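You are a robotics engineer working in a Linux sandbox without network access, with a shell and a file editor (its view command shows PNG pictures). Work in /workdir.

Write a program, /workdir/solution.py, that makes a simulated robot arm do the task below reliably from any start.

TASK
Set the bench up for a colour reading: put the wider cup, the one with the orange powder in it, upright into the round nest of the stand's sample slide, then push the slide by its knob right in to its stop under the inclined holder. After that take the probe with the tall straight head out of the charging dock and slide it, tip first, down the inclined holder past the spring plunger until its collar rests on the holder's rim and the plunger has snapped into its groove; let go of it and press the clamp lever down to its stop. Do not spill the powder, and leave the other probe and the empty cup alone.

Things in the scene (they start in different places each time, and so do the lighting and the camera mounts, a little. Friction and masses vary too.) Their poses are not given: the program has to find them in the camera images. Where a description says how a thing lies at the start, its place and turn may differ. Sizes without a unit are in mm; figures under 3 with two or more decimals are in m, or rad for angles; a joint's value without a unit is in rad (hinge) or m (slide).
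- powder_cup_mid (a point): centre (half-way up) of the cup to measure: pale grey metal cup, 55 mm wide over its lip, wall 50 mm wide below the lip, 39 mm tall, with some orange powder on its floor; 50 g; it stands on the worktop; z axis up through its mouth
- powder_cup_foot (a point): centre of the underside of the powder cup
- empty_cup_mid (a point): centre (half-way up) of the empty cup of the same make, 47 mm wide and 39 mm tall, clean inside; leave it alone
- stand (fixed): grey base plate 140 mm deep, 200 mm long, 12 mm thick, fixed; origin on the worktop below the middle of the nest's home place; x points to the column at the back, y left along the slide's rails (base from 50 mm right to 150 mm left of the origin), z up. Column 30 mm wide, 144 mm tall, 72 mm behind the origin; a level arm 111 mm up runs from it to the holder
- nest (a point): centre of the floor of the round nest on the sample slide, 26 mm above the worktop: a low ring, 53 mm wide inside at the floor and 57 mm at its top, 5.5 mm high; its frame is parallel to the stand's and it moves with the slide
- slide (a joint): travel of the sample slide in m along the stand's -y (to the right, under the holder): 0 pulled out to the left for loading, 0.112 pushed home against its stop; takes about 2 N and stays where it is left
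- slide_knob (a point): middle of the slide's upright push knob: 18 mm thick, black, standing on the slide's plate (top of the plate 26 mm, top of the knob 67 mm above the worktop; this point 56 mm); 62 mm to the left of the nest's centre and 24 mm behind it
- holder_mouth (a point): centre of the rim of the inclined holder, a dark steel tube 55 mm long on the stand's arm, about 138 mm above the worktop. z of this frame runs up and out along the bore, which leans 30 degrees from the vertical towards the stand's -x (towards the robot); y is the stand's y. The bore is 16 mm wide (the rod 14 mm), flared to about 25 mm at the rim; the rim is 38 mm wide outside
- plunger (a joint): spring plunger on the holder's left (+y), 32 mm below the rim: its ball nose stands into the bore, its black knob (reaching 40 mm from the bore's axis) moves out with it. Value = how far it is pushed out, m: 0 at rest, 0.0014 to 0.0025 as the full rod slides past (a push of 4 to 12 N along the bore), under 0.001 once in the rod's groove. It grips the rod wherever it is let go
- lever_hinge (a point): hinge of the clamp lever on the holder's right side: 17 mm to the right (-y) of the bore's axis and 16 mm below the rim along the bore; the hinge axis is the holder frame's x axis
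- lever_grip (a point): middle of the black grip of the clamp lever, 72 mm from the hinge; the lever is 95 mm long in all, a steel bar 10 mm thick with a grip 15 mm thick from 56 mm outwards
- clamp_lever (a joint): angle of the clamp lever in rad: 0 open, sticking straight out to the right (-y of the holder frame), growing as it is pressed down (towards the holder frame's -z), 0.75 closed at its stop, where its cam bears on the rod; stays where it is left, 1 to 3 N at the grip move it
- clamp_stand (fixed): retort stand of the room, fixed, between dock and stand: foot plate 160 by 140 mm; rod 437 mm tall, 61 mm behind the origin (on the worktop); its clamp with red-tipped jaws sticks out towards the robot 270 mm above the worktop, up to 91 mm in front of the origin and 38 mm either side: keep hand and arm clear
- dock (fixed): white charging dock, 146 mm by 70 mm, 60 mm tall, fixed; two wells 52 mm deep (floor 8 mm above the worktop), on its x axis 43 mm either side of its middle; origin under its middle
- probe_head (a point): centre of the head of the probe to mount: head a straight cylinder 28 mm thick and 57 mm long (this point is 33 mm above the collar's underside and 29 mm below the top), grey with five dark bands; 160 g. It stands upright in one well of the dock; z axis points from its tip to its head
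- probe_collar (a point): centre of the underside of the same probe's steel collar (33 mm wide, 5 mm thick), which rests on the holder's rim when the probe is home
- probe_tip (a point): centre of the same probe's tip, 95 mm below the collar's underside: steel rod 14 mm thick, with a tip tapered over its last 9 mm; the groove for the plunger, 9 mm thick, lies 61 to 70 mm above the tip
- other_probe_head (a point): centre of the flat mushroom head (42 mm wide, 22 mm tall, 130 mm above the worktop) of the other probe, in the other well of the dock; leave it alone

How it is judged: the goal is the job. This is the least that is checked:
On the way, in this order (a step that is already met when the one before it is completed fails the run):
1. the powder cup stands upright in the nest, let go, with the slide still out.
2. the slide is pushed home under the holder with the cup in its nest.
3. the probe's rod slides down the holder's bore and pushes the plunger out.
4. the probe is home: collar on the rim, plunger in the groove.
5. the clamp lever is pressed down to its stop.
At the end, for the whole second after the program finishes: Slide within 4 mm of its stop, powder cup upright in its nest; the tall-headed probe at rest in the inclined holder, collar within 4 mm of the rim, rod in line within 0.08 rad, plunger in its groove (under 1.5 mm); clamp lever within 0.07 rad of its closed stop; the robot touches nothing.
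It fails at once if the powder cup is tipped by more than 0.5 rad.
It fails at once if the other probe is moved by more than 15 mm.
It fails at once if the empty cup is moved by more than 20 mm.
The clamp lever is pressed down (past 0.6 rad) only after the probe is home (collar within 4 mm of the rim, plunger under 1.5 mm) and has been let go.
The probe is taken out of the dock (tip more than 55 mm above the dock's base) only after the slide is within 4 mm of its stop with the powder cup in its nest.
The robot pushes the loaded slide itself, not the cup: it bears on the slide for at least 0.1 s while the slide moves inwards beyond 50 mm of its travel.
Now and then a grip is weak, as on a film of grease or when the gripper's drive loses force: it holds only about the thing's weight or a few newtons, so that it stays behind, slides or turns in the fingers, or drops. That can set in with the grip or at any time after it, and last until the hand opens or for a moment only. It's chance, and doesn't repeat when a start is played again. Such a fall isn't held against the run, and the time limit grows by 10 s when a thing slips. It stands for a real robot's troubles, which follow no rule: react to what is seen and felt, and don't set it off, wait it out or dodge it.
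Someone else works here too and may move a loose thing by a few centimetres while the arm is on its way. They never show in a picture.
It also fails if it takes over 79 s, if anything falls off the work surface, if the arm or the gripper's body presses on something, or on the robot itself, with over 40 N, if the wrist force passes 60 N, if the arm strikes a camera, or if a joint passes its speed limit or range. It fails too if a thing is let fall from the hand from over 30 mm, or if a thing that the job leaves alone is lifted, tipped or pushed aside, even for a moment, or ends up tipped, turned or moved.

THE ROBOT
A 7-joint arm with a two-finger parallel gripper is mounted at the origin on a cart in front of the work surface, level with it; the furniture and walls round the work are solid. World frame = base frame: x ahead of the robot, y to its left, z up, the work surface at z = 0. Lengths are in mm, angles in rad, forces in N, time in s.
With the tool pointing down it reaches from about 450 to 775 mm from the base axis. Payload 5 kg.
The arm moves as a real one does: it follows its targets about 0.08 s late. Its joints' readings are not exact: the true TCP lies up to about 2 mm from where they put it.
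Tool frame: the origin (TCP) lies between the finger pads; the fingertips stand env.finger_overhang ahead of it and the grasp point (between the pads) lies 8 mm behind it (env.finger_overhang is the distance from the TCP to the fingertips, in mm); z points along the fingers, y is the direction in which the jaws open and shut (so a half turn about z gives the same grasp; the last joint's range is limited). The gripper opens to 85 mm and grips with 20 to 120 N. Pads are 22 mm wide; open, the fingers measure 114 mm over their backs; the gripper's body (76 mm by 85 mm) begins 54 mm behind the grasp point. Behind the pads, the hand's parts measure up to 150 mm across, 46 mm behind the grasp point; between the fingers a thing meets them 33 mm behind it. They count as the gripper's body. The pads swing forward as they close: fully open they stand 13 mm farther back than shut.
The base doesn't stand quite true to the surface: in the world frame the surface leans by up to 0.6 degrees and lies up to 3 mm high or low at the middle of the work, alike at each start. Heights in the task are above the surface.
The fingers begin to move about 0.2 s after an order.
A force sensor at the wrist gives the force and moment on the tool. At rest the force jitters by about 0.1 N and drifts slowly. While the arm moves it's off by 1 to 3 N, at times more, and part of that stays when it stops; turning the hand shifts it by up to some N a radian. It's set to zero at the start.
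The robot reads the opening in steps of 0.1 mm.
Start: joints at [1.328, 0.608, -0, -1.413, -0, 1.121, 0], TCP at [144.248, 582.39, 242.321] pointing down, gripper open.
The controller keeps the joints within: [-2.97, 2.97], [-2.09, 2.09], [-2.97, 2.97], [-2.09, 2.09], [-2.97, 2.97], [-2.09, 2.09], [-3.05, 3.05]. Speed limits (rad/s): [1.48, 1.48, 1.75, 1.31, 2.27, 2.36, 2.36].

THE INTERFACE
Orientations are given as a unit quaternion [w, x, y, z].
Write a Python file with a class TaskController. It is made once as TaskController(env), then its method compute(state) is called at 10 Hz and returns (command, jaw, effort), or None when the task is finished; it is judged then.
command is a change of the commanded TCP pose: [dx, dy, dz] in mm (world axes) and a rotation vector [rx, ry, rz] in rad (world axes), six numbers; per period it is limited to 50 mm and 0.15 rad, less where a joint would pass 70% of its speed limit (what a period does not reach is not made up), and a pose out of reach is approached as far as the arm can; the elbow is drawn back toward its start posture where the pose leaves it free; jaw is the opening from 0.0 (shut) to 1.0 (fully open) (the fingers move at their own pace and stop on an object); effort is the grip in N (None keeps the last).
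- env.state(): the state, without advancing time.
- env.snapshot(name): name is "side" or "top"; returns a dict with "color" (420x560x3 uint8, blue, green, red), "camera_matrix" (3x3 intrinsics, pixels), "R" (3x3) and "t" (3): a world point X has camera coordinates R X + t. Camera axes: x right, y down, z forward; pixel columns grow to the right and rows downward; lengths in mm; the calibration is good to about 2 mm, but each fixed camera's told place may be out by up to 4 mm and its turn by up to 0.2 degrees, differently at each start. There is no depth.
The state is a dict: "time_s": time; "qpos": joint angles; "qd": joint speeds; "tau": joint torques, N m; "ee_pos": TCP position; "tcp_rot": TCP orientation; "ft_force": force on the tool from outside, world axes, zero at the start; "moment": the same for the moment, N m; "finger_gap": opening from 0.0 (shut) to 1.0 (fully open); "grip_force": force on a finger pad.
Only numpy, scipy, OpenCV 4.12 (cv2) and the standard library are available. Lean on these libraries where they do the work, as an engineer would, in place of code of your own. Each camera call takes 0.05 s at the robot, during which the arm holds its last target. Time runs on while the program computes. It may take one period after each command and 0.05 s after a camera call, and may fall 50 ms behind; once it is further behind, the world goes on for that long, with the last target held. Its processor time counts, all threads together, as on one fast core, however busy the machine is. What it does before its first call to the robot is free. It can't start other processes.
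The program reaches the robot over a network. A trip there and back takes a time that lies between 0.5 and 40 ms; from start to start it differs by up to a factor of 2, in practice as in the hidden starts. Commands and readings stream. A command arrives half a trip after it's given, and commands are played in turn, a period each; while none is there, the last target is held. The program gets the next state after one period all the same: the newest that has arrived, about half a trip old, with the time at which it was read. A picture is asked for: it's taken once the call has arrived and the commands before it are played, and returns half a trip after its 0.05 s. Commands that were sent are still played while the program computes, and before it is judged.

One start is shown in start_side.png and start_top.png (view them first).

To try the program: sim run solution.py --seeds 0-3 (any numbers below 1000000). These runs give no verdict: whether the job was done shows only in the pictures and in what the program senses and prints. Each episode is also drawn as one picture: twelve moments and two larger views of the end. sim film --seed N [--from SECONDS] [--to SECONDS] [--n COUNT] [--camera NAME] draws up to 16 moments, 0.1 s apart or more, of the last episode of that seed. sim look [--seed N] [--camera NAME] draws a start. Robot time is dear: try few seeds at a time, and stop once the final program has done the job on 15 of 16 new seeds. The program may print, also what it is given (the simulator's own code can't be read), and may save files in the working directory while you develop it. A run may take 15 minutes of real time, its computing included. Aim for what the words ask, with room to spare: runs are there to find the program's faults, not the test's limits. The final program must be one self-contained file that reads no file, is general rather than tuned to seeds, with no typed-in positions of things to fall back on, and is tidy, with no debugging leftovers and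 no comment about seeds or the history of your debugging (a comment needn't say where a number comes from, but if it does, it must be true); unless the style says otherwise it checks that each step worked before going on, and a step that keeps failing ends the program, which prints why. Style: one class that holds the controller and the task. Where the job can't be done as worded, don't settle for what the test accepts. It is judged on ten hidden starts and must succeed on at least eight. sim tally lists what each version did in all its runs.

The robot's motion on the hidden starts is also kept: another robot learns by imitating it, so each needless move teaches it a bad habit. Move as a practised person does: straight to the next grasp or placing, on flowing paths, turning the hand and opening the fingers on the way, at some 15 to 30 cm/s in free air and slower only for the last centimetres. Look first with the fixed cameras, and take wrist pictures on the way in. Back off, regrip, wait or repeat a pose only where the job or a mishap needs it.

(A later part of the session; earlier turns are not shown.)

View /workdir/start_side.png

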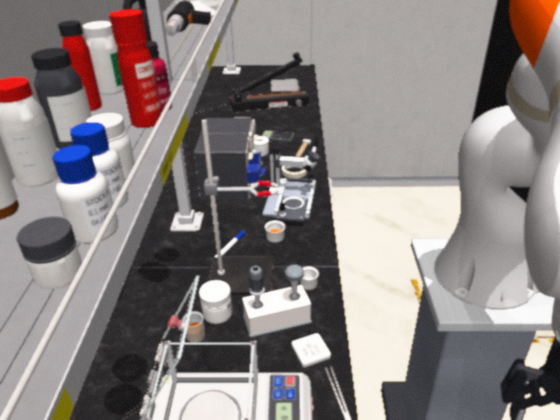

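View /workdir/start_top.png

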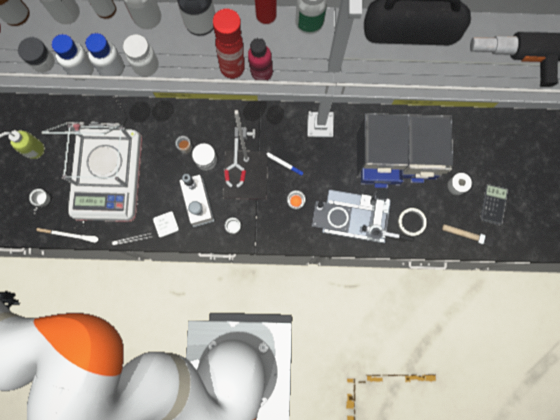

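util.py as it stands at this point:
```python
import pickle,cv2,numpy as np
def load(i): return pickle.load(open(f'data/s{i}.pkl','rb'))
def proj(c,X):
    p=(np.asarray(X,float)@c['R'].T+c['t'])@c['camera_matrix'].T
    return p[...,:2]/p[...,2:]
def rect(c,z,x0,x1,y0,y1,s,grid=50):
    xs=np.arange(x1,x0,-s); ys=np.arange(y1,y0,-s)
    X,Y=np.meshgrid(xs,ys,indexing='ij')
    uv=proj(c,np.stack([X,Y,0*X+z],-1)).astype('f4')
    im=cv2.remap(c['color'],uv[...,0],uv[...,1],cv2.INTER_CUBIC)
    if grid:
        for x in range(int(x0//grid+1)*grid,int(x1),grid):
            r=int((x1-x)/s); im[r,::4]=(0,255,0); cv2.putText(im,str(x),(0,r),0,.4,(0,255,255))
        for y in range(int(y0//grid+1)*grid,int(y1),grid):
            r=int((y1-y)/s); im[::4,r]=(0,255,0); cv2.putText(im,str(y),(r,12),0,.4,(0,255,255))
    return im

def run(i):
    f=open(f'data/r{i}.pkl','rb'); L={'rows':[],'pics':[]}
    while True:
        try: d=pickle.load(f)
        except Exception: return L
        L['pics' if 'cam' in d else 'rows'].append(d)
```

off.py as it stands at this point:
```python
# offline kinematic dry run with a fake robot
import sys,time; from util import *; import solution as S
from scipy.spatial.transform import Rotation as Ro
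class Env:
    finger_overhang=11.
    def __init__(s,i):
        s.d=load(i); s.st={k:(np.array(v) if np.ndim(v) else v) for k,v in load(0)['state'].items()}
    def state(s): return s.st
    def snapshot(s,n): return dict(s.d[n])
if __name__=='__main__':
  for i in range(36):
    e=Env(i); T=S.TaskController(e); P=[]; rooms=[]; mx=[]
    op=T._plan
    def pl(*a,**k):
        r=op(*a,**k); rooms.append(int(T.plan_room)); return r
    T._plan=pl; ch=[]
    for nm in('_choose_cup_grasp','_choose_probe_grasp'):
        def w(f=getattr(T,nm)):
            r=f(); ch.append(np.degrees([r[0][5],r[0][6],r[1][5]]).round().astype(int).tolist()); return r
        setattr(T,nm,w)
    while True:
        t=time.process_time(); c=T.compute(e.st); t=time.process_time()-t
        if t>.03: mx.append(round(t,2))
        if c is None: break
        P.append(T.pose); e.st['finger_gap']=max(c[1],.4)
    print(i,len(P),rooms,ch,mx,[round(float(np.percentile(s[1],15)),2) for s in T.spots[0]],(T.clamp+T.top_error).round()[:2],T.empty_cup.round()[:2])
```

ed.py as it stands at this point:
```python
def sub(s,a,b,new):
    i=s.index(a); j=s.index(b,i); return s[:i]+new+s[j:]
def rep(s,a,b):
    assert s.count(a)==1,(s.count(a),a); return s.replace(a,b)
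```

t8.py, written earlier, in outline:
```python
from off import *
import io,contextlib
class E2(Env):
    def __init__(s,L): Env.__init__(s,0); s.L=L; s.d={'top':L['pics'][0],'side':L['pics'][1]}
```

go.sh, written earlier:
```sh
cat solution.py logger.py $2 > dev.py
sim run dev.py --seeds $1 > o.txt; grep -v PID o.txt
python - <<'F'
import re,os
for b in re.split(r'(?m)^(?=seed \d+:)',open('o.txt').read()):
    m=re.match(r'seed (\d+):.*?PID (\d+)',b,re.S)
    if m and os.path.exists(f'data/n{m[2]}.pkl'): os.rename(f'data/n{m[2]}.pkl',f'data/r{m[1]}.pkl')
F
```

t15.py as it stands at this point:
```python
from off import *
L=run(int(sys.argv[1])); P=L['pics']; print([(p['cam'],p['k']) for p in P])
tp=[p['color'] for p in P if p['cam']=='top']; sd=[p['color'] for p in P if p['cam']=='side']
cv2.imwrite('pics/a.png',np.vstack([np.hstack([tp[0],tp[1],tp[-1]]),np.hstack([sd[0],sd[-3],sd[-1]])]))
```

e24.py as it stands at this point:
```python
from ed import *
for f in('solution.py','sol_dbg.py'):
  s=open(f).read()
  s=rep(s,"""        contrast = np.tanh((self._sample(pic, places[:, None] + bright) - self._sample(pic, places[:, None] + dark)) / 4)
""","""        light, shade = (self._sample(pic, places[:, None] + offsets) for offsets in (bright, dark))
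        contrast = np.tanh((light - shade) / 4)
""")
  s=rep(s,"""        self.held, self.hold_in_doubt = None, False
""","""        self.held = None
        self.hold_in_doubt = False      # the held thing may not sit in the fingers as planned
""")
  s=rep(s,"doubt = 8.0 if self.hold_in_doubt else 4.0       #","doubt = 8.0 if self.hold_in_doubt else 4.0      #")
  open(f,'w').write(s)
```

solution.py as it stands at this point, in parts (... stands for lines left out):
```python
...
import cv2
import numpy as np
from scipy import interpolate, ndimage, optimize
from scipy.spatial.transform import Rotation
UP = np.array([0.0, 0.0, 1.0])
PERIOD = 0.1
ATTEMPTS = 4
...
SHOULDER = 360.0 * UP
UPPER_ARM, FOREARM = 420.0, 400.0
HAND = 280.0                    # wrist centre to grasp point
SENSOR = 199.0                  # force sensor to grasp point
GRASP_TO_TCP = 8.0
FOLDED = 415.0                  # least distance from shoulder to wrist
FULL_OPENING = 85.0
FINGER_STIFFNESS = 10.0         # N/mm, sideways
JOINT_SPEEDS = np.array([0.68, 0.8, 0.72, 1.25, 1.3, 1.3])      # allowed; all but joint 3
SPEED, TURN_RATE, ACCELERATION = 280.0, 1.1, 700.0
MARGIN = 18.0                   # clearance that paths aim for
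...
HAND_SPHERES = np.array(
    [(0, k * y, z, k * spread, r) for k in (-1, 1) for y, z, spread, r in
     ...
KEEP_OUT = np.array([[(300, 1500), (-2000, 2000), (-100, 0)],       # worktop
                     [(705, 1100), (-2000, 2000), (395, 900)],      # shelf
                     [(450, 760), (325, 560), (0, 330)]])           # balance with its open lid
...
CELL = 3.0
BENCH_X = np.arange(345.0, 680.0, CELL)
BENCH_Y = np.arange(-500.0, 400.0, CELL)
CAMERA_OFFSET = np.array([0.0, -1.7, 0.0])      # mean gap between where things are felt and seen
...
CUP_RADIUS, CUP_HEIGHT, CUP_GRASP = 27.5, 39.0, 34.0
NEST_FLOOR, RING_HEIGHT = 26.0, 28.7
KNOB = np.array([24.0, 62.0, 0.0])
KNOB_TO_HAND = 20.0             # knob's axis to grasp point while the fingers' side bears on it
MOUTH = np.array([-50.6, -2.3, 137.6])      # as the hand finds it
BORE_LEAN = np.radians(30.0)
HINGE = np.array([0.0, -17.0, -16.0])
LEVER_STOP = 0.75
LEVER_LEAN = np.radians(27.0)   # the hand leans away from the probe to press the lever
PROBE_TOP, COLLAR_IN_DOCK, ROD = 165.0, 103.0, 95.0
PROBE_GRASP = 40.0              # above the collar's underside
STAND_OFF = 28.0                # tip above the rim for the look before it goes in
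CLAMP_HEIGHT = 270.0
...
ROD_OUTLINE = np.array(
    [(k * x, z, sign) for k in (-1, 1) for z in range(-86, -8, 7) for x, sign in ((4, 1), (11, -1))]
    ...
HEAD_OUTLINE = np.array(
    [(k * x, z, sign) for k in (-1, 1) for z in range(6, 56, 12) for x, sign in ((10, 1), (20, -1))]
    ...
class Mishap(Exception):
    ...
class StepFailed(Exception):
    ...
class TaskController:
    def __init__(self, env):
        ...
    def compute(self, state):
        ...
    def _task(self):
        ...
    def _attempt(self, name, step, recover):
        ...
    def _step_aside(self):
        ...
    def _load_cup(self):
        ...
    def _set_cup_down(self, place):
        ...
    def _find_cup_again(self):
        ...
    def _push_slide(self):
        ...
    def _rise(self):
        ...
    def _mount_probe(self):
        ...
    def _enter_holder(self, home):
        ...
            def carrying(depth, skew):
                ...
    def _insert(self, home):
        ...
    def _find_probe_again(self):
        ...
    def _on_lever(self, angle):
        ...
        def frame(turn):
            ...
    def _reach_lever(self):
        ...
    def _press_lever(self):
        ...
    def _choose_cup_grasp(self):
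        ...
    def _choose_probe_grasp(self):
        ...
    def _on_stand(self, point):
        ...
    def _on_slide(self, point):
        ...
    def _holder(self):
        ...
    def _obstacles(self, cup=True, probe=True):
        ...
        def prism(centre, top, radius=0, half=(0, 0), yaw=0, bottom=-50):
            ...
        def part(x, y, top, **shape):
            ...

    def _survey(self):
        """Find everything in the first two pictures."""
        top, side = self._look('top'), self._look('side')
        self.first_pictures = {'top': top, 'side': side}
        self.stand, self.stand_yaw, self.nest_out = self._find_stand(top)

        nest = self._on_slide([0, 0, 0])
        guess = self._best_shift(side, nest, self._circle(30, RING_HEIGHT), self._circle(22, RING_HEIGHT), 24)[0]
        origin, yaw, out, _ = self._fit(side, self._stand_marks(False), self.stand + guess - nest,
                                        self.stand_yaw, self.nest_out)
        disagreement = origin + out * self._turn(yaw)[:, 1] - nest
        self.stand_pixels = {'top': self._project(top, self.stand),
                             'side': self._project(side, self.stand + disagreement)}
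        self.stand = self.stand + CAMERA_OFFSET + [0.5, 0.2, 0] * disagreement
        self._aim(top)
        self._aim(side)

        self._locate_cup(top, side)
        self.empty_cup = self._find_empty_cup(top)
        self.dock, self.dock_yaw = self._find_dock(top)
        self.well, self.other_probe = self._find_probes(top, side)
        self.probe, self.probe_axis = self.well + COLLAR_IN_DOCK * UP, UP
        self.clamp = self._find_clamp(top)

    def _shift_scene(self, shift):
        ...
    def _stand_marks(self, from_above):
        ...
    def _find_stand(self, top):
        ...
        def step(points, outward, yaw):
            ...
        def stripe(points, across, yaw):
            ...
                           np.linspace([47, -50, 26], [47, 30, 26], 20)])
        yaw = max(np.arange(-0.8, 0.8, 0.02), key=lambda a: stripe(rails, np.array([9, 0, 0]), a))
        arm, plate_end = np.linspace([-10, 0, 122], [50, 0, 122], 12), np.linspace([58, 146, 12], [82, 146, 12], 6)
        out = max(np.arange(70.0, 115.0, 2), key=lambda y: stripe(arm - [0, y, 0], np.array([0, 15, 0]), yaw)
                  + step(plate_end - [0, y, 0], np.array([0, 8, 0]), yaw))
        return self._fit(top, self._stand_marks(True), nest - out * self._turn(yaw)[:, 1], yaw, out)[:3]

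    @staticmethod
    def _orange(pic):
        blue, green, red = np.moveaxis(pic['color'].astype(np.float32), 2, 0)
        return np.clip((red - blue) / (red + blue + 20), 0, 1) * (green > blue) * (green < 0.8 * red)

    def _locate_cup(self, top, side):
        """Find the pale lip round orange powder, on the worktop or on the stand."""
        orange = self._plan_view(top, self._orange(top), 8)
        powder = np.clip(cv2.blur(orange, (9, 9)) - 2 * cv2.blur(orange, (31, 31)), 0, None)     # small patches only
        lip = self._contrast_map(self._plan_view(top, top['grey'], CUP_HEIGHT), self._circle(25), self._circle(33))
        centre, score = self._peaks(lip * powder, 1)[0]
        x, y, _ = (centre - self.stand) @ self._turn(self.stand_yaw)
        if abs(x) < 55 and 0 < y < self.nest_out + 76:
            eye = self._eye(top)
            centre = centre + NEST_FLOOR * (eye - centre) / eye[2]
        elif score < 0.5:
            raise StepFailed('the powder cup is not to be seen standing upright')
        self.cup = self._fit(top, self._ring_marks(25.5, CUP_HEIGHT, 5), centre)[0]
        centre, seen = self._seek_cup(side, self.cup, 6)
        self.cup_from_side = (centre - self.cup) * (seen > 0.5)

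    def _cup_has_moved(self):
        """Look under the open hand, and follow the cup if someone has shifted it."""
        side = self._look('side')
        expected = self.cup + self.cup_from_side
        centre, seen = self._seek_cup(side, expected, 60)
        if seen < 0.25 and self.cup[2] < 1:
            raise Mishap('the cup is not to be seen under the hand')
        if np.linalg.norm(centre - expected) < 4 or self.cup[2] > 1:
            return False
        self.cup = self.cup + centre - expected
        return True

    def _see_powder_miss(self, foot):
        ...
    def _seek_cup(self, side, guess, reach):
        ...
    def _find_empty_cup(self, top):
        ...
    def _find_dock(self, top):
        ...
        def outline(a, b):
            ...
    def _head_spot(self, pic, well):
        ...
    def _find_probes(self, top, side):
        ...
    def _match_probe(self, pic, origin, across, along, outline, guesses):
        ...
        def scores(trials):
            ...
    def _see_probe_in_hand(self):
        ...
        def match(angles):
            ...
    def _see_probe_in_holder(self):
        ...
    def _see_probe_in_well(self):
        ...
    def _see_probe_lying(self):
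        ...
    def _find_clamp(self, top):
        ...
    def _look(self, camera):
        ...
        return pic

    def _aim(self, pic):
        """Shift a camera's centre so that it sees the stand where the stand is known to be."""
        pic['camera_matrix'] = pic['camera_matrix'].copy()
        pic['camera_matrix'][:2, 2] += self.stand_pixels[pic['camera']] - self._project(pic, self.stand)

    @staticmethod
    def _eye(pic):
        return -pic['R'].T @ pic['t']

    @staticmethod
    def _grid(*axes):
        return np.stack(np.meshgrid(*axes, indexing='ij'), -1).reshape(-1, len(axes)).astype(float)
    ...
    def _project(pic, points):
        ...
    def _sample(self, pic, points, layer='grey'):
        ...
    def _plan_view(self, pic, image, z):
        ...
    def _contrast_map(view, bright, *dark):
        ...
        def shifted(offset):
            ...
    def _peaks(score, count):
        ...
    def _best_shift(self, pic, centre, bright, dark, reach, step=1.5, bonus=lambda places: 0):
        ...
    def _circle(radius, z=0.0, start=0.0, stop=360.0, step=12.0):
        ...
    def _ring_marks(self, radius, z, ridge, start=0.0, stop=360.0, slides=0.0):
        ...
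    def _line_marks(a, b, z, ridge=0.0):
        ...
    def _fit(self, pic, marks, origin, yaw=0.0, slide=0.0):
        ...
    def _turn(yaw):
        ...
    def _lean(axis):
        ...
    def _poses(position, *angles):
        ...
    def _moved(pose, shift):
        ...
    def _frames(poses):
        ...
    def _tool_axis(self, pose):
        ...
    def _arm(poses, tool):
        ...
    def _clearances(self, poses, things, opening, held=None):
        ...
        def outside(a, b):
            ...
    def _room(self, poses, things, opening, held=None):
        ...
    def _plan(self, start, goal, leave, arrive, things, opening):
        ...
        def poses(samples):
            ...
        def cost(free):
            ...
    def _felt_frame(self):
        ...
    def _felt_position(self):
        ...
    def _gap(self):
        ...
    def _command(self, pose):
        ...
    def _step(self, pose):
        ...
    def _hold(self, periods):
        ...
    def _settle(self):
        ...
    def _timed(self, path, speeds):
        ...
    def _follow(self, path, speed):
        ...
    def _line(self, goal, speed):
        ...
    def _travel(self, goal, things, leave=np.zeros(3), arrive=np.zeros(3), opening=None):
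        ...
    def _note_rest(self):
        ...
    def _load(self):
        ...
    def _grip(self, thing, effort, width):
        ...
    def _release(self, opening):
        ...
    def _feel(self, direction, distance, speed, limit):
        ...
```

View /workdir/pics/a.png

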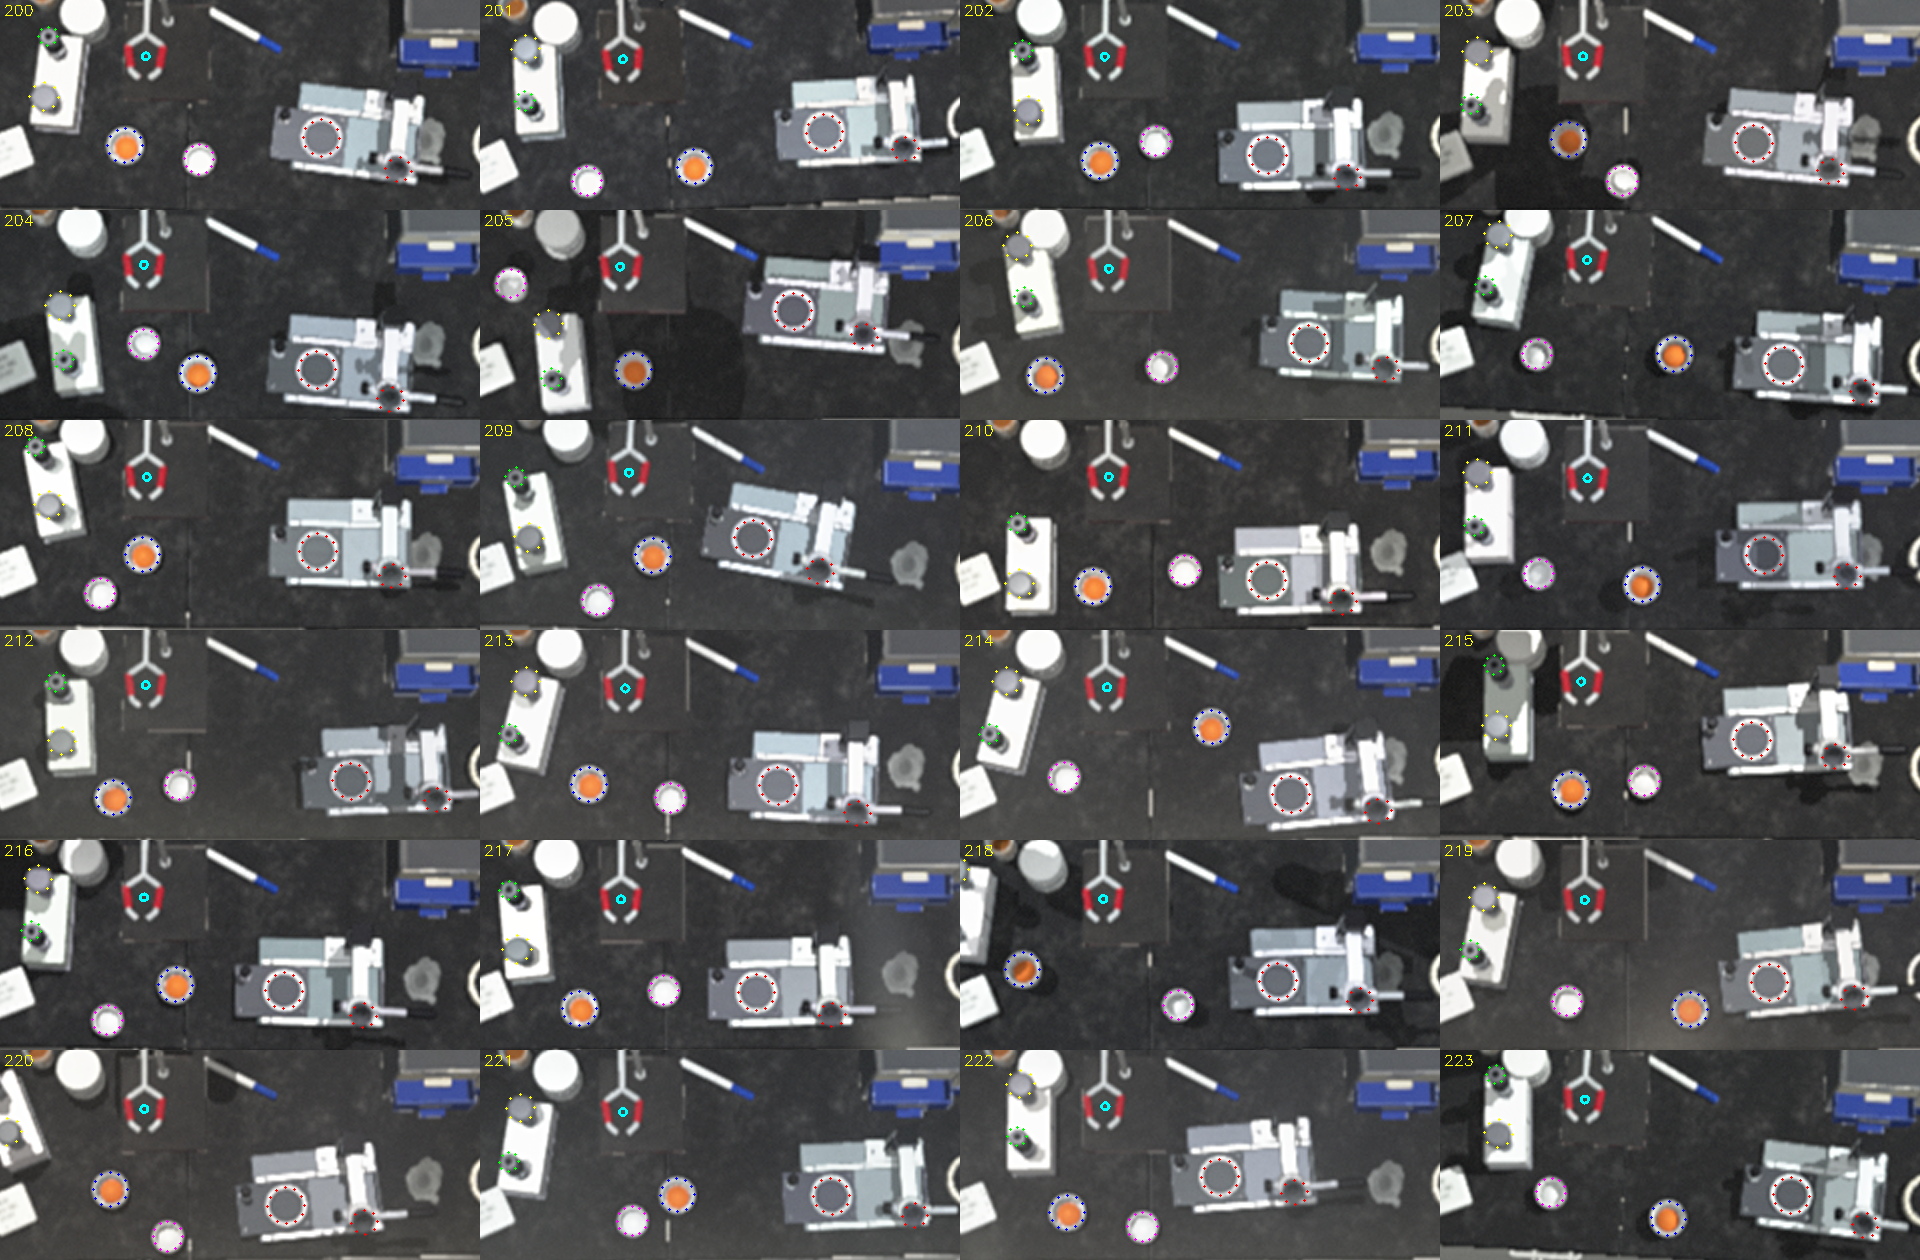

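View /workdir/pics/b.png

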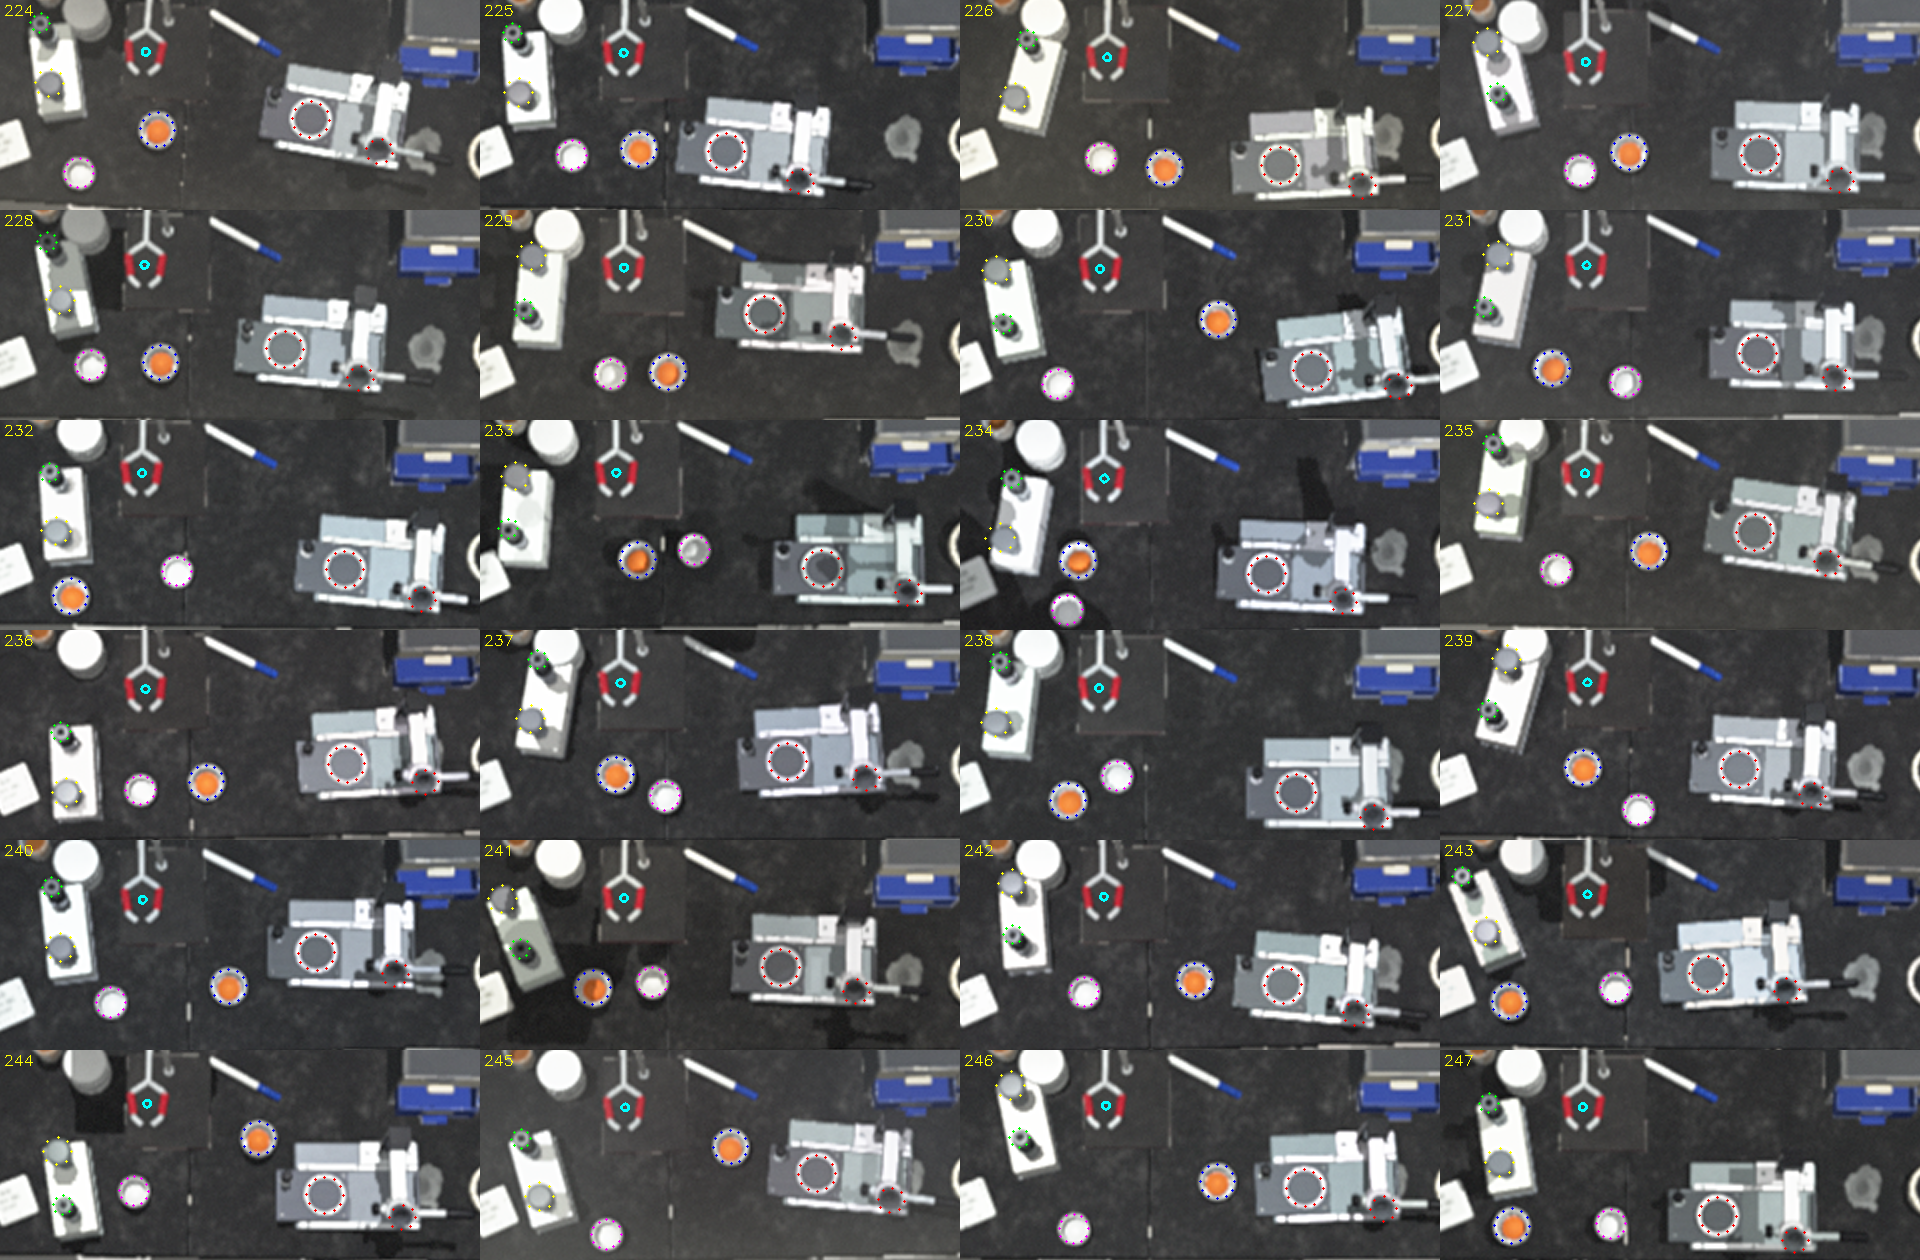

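```bash
cd /workdir && cat > t21.py <<'E'
import sys; from util import *; import solution as S
from off import Env
ims=[]
for sd in (232,233,215,226,238,200,243,237):
    e=Env(sd); T=S.TaskController(e); T._survey(); p=T.first_pictures['side']
    u,v=T._project(p,T._on_stand([0,60,40])).astype(int); im=cv2.resize(p['color'][v-40:v+40,u-40:u+40],None,fx=6,fy=6,interpolation=cv2.INTER_CUBIC)
    for m in T._stand_marks(False):
        q=(T._project(p,T._on_stand(m[:3]+[0,T.nest_out*m[7],0]))-[u-40,v-40])*6+2.5; cv2.circle(im,tuple(q.round().astype(int)),1,(0,0,255),-1)
    cv2.putText(im,str(sd),(3,15),0,.5,(0,255,255)); ims.append(im)
cv2.imwrite('pics/a.png',np.vstack([np.hstack(ims[:4]),np.hstack(ims[4:])]))
E
python t21.py
```

View /workdir/pics/a.png

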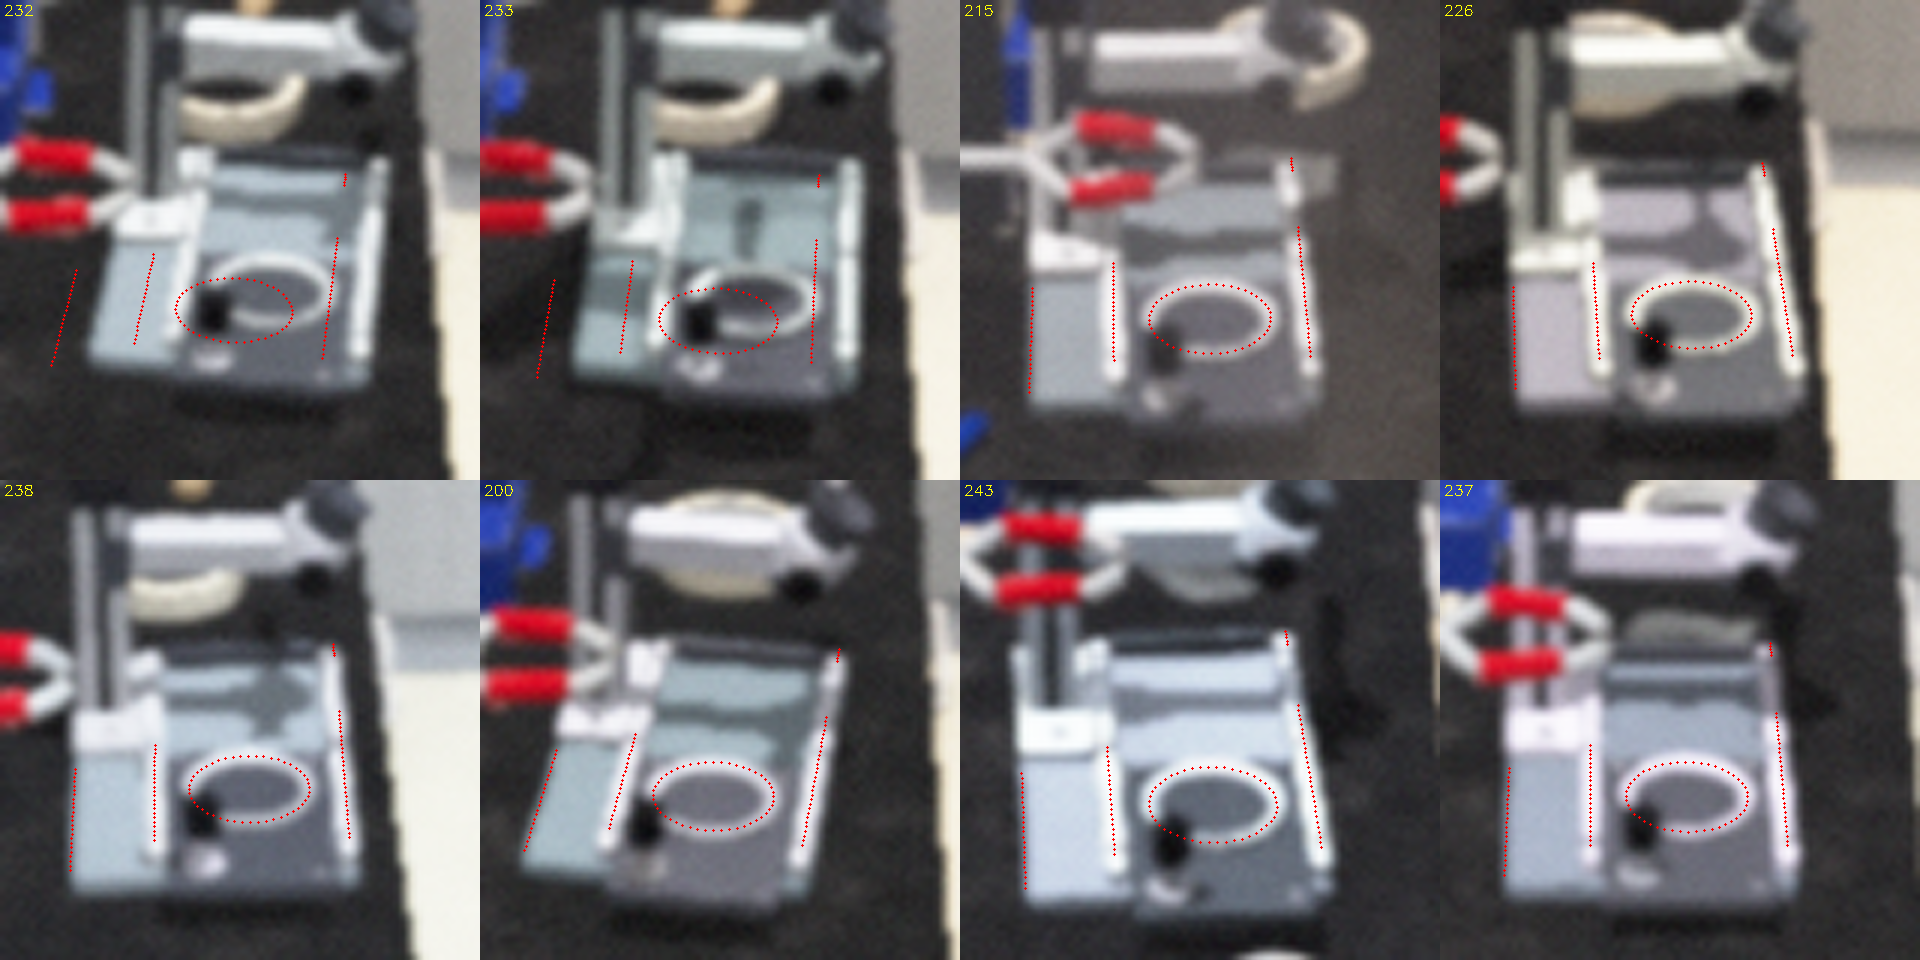

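```bash
cd /workdir && cat > t22.py <<'E'
import sys; from util import *; import solution as S
from off import Env
import pickle
R={}
for sd in list(range(36))+list(range(200,248)):
    e=Env(sd); T=S.TaskController(e); T._survey(); R[sd]=np.r_[T.stand[:2],T.stand_pixels['side'],T.cup_from_side[:2]]
if sys.argv[1]=='old': pickle.dump(R,open('old.pkl','wb'))
else:
    O=pickle.load(open('old.pkl','rb'))
    for k in R:
        if np.abs(R[k]-O[k])[:4].max()>.4 or np.abs(R[k][4:]).max()>3 or not R[k][4:].any(): print(k,(R[k]-O[k])[:4].round(1),R[k][4:].round(1))
E
python t22.py old; cat > e26.py <<'E'
from ed import *
for f in('solution.py','sol_dbg.py'):
  s=open(f).read()
  s=sub(s,"        nest = self._on_slide([0, 0, 0])\n        guess","        self.stand_pixels = {'top'","""        disagreement = self._find_nest_from_side(side) - self._on_slide([0, 0, 0])
"""+("        print('DBG side-top', disagreement.round(1))\n" if 'dbg' in f else ''))
  s=rep(s,"""    @staticmethod
    def _orange(""",'''    def _find_nest_from_side(self, side):
        """The point below the nest, from the bright ridges of ring and rails."""
        marks = self._stand_marks(False)
        ridges, turn = marks[marks[:, 6] > 0], self._turn(self.stand_yaw)
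        points = (ridges[:, :3] + np.outer(ridges[:, 7], [0, self.nest_out, 0])) @ turn.T
        beside = 8 * ridges[:, 3:6] @ turn.T
        guess = self._best_shift(side, self.stand, np.vstack([points, points]),
                                 np.vstack([points + beside, points - beside]), 22, 2)[0]
        origin, yaw, out, _ = self._fit(side, marks, guess, self.stand_yaw, self.nest_out)
        return origin + out * self._turn(yaw)[:, 1]

    @staticmethod
    def _orange(''')
  open(f,'w').write(s)
E
python e26.py; python t22.py new
```

```text
3 [ 0.  0. -0.  0.] [0. 0.]
22 [-0. -0.  0. -0.] [-0. -0.]
24 [-0. -0.  0. -0.] [ 0.1 -3.1]
29 [-9.  -3.5  5.6 -2.8] [ 0.5 -0.2]
33 [-10.   -4.6   6.2  -3.8] [-0.2  0.1]
210 [ 0. -0. -0. -0.] [-0.  0.]
232 [-9.9 -4.1  6.1 -3.2] [-0.5  0.6]
233 [-9.4 -4.6  5.8 -3.6] [ 1.9 -1.3]
234 [ 0. -0. -0. -0.] [0. 0.]
```

```bash
cd /workdir && cat > t23.py <<'E'
import sys; from util import *; import solution as S
from off import Env
ims=[]
for sd in list(range(36))+list(range(200,248)):
    e=Env(sd); T=S.TaskController(e); T._survey(); p=T.first_pictures['side']; c,seen=T._seek_cup(p,T.cup,6); c2,s2=T._seek_cup(p,T.cup+T.cup_from_side,60)
    if seen<.72 or np.linalg.norm(c2-T.cup-T.cup_from_side)>2.5:
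        print(sd,round(seen,2),(c-T.cup)[:2].round(1),'wide',round(s2,2),(c2-T.cup)[:2].round(1))
        u,v=T._project(p,T.cup+[0,0,20]).astype(int); im=cv2.resize(p['color'][v-35:v+35,u-35:u+35],None,fx=4,fy=4,interpolation=cv2.INTER_CUBIC); cv2.putText(im,str(sd),(3,15),0,.5,(0,255,255)); ims.append(im)
while len(ims)%6: ims.append(ims[0]*0)
cv2.imwrite('pics/a.png',np.vstack([np.hstack(ims[k:k+6]) for k in range(0,len(ims),6)]))
E
python t23.py
```

View /workdir/pics/a.png

```text
1 0.55 [ 1. -1.] wide 0.55 [ 1. -1.]
3 0.37 [0.8 2. ] wide 0.16 [-16.   13.2]
4 0.63 [0.7 0. ] wide 0.63 [0.7 0. ]
7 0.68 [-0.   0.6] wide 0.68 [-0.   0.6]
9 0.59 [-1.6 -0.2] wide 0.59 [-1.6 -0.2]
16 0.65 [0.1 0.1] wide 0.65 [0.1 0.1]
20 0.68 [1.2 1.4] wide 0.68 [1.2 1.4]
22 0.47 [-1.3 -0.6] wide 0.47 [-1.3 -0.6]
25 0.6 [0.7 1.6] wide 0.6 [0.7 1.6]
29 0.69 [ 0.5 -0.2] wide 0.69 [ 0.5 -0.2]
203 0.6 [ 1.1 -1.3] wide 0.6 [ 1.1 -1.3]
204 0.7 [-0.3  1.3] wide 0.7 [-0.3  1.2]
205 0.61 [2.7 0.6] wide 0.61 [2.7 0.6]
209 0.65 [1.1 0.8] wide 0.65 [1.1 0.8]
210 0.33 [-1.2  1.9] wide 0.34 [-1.2  1.9]
221 0.71 [-0.8 -1. ] wide 0.71 [-0.8 -1. ]
227 0.69 [ 0.2 -0.1] wide 0.69 [ 0.2 -0.1]
229 0.67 [0.8 0.3] wide 0.67 [0.8 0.3]
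233 0.58 [ 1.9 -1.3] wide 0.58 [ 1.9 -1.2]
234 0.36 [0.1 2.3] wide 0.36 [0.1 2.4]
241 0.71 [-0.4 -0.2] wide 0.71 [-0.4 -0.2]
```

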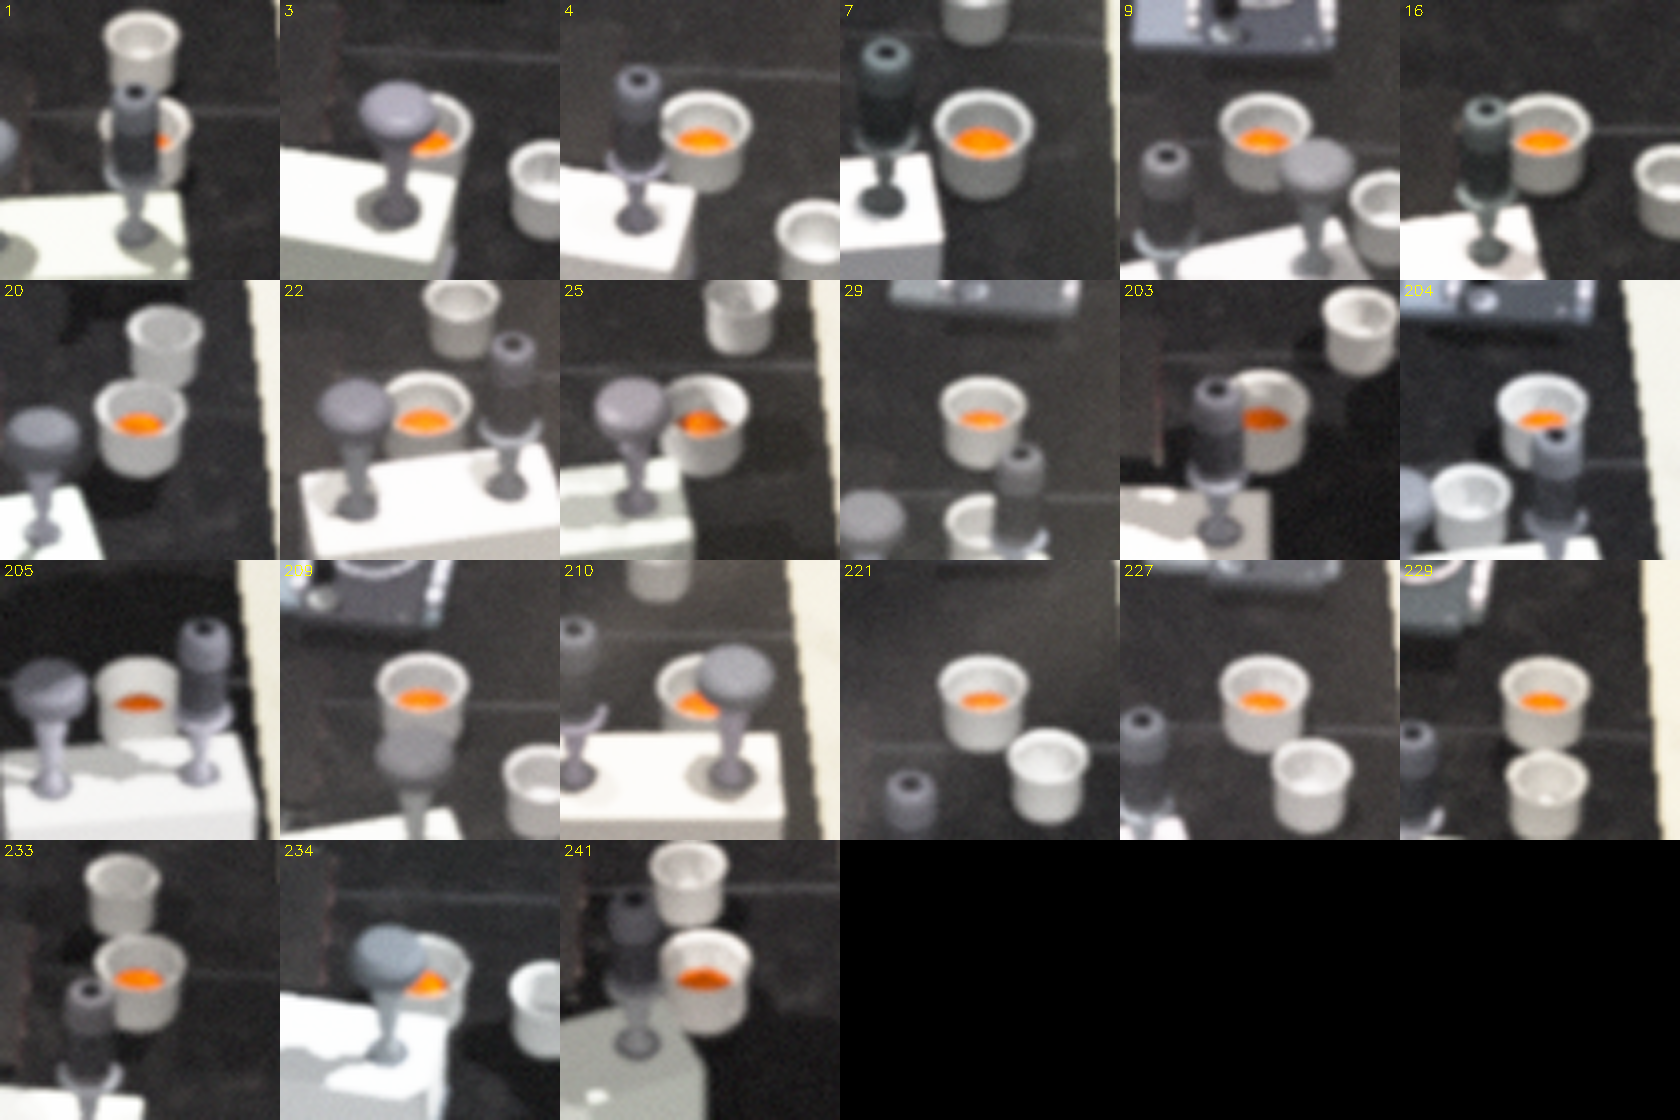

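```bash
cd /workdir && cat > t24.py <<'E'
from off import *
from t8 import setup
for sd in list(range(3,24))+list(range(36,43))+[107]:
  L,e,T=setup(sd); p0=T.first_pictures['side']; e.d['side']=L['pics'][2]; p=T._look('side'); ex=T.cup+T.cup_from_side
  s0=T._seek_cup(p0,ex,6)[1]; a,b=T._seek_cup(p,ex,3),T._seek_cup(p,ex,60)
  print(sd,'first',round(s0,2),'local',(a[0]-ex)[:2],round(a[1],2),'wide',(b[0]-ex)[:2],round(b[1],2))
E
python t24.py
```

```text
3 first 0.35 local [0.3 4.7] 0.08 wide [-13.1  24.1] 0.46
4 first 0.65 local [-0.8  0.7] 0.7 wide [-0.8  0.7] 0.7
5 first 0.75 local [-0.2  0.7] 0.82 wide [-0.2  0.7] 0.82
6 first 0.79 local [-0.   0.7] 0.84 wide [-0.   0.7] 0.84
7 first 0.72 local [-0.1  1.2] 0.79 wide [-0.1  1.2] 0.79
8 first 0.8 local [ 9.1 13.2] 0.75 wide [ 9.1 13.6] 0.8
9 first 0.62 local [-4.1  1.3] 0.08 wide [-18.7 -10.5] 0.59
10 first 0.82 local [0.1 0.1] 0.83 wide [0.1 0.1] 0.83
11 first 0.82 local [-0.   0.1] 0.84 wide [-0.   0.1] 0.84
12 first 0.82 local [0.  0.7] 0.82 wide [0.  0.7] 0.82
13 first 0.81 local [-7.1 -5.7] 0.05 wide [-17.2 -26.4] 0.81
14 first 0.82 local [-0.   0.4] 0.87 wide [-0.   0.4] 0.87
15 first 0.78 local [0.  0.2] 0.84 wide [0.  0.2] 0.84
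16 first 0.63 local [-3.   5.5] 0.23 wide [20.1 -3.7] 0.5
17 first 0.83 local [0.1 0.6] 0.79 wide [0.1 0.6] 0.79
18 first 0.81 local [-8.5 -2. ] 0.05 wide [30.5 17.2] 0.76
19 first 0.71 local [0.  1.9] 0.74 wide [0.  1.9] 0.74
20 first 0.7 local [-4.6 -4. ] 0.05 wide [-21.4  16.2] 0.72
21 first 0.81 local [ 0.1 -0.1] 0.82 wide [ 0.1 -0.1] 0.82
22 first 0.47 local [-1.   1.1] 0.41 wide [-1.   1.1] 0.43
23 first 0.74 local [-4.1 -8.3] 0.07 wide [21.  16.6] 0.87
36 first 0.83 local [0.1 0.6] 0.81 wide [0.1 0.6] 0.81
37 first 0.74 local [0.  0.6] 0.78 wide [0.  0.6] 0.78
38 first 0.7 local [  4.2 -20.7] 0.26 wide [  4.2 -32.8] 0.81
39 first 0.33 local [0.4 1.9] 0.3 wide [0.3 2. ] 0.31
40 first 0.81 local [0.  0.9] 0.85 wide [0.  0.9] 0.85
41 first 0.81 local [  1.1 -13.3] 0.79 wide [  1.1 -13.5] 0.81
42 first 0.83 local [0.2 0.4] 0.87 wide [0.2 0.4] 0.87
107 first 0.86 local [0.  0.6] 0.85 wide [0.  0.6] 0.85
```

```bash
cd /workdir && cat > e27.py <<'E'
from ed import *
for f in('solution.py','sol_dbg.py'):
  s=open(f).read()
  s=rep(s,"""        centre, seen = self._seek_cup(side, self.cup, 6)
        self.cup_from_side = (centre - self.cup) * (seen > 0.5)
""","""        centre, self.cup_in_view = self._seek_cup(side, self.cup, 6)
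        self.cup_from_side = (centre - self.cup) * (self.cup_in_view > 0.3)
""")
  s=rep(s,"centre, seen = self._seek_cup(side, expected, 60)","centre, seen = max((self._seek_cup(side, expected, reach) for reach in (3, 60)), key=lambda found: found[1])")
  s=rep(s,"if seen < 0.25 and self.cup[2] < 1:","if seen < min(0.25, 0.6 * self.cup_in_view) and self.cup[2] < 1:")
  s=rep(s,"if np.linalg.norm(centre - expected) < 4 or self.cup[2] > 1:","if seen < 0.25 or np.linalg.norm(centre - expected) < 4 or self.cup[2] > 1:")
  open(f,'w').write(s)
E
python e27.py; cat > f.sh <<'E'
grep -v drawn| sed 's/DBG //' | tr -d '\n' | sed 's/seed /\n\nseed /g; s/  */ /g; s/peaks ([^)]*)//g'; echo
E
SRC=sol_dbg.py bash go.sh 107,225,233,234 | bash f.sh
```

```text


seed 107: ran (27.97 s, 0.17 s of it while the program computed) : {'wrist_N': 22.64, 'joint_speed': 0.55} printed: side-top [3.9 7.1 0. ] cup score 1.22 room 17.0 relook [0. 0.6 0. ] 0.83 room 16.0 powder 286.0 nest miss [-0.6 1.2 0. ] False touch [0. 0. 0.4] room 7.0 stop -2.9 probe grasp [15. 0. 1.] room 16.0 room 16.0 in hand [([2.6, -2.9, 0.0], 0.44), ([1.1, -2.1, -1.9], 0.46)] slid -2.9 home [-2. -0.2 0.7] 20 0 False room 5.0 collar 1.0 2.62 lever -1.5

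seed 225: stopped at 9.12 s: the arm or the gripper's body pressed on something with over 40 N (gripper body/arm wrist3 on clamp_stand_c0) (9.12 s, 0.22 s of it while the program computed) : {'wrist_N': 39.21, 'joint_speed': 0.65}; upsets: ['powder_cup was moved 20 mm at 2.2 s'] printed: side-top [3.5 0.1 0. ] cup score 1.22 room 17.0 relook [ -5.1 -17.8 0. ] 0.88 room 21.0 room 15.0 powder 326.0 nest miss [1.7 1.1 0. ] False touch [ 0.1 -0. -0.2] room -8.0

seed 233: ran (28.69 s, 0.21 s of it while the program computed) : {'wrist_N': 27.55, 'joint_speed': 0.55} printed: side-top [ 1.5 -11.2 0. ] cup score 1.21 room 16.0 relook [-0.1 -0.1 0. ] 0.6 room 16.0 powder 377.0 nest miss [ 2.6 -0.5 0. ] False touch [-0. -0. -0.4] room 5.0 stop 2.1 probe grasp [ 0. 0. -2.] room 16.0 room 18.0 in hand [([1.1, -5.8, 0.0], 0.51), ([0.0, -6.2, -1.0], 0.52)] slid -5.8 home [-3.4 -0.2 0.5] 24 0 False room 5.0 collar -0.5 2.13 lever -0.8

seed 234: ran (28.62 s, 0.33 s of it while the program computed) : {'wrist_N': 24.9, 'joint_speed': 0.56}; upsets: ['powder_cup was moved 15 mm at 2.4 s'] printed: side-top [-2.2 4.5 0. ] cup score 1.2 room 15.0 relook [15.1 -5.2 0. ] 0.39 room 16.0 room 16.0 powder 336.0 nest miss [2. 1.3 0. ] False touch [ 0. -0. -0.3] room 7.0 stop -4.8 probe grasp [75. 15. -5.] room 16.0 room 17.0 in hand [([0.2, -5.7, 0.0], 0.62), ([-1.2, -5.6, -1.7], 0.64)] slid -5.7 home [ 0.4 -0.3 -0.8] 22 0 False room 5.0 collar 0.0 1.78 lever 0.34 run
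```

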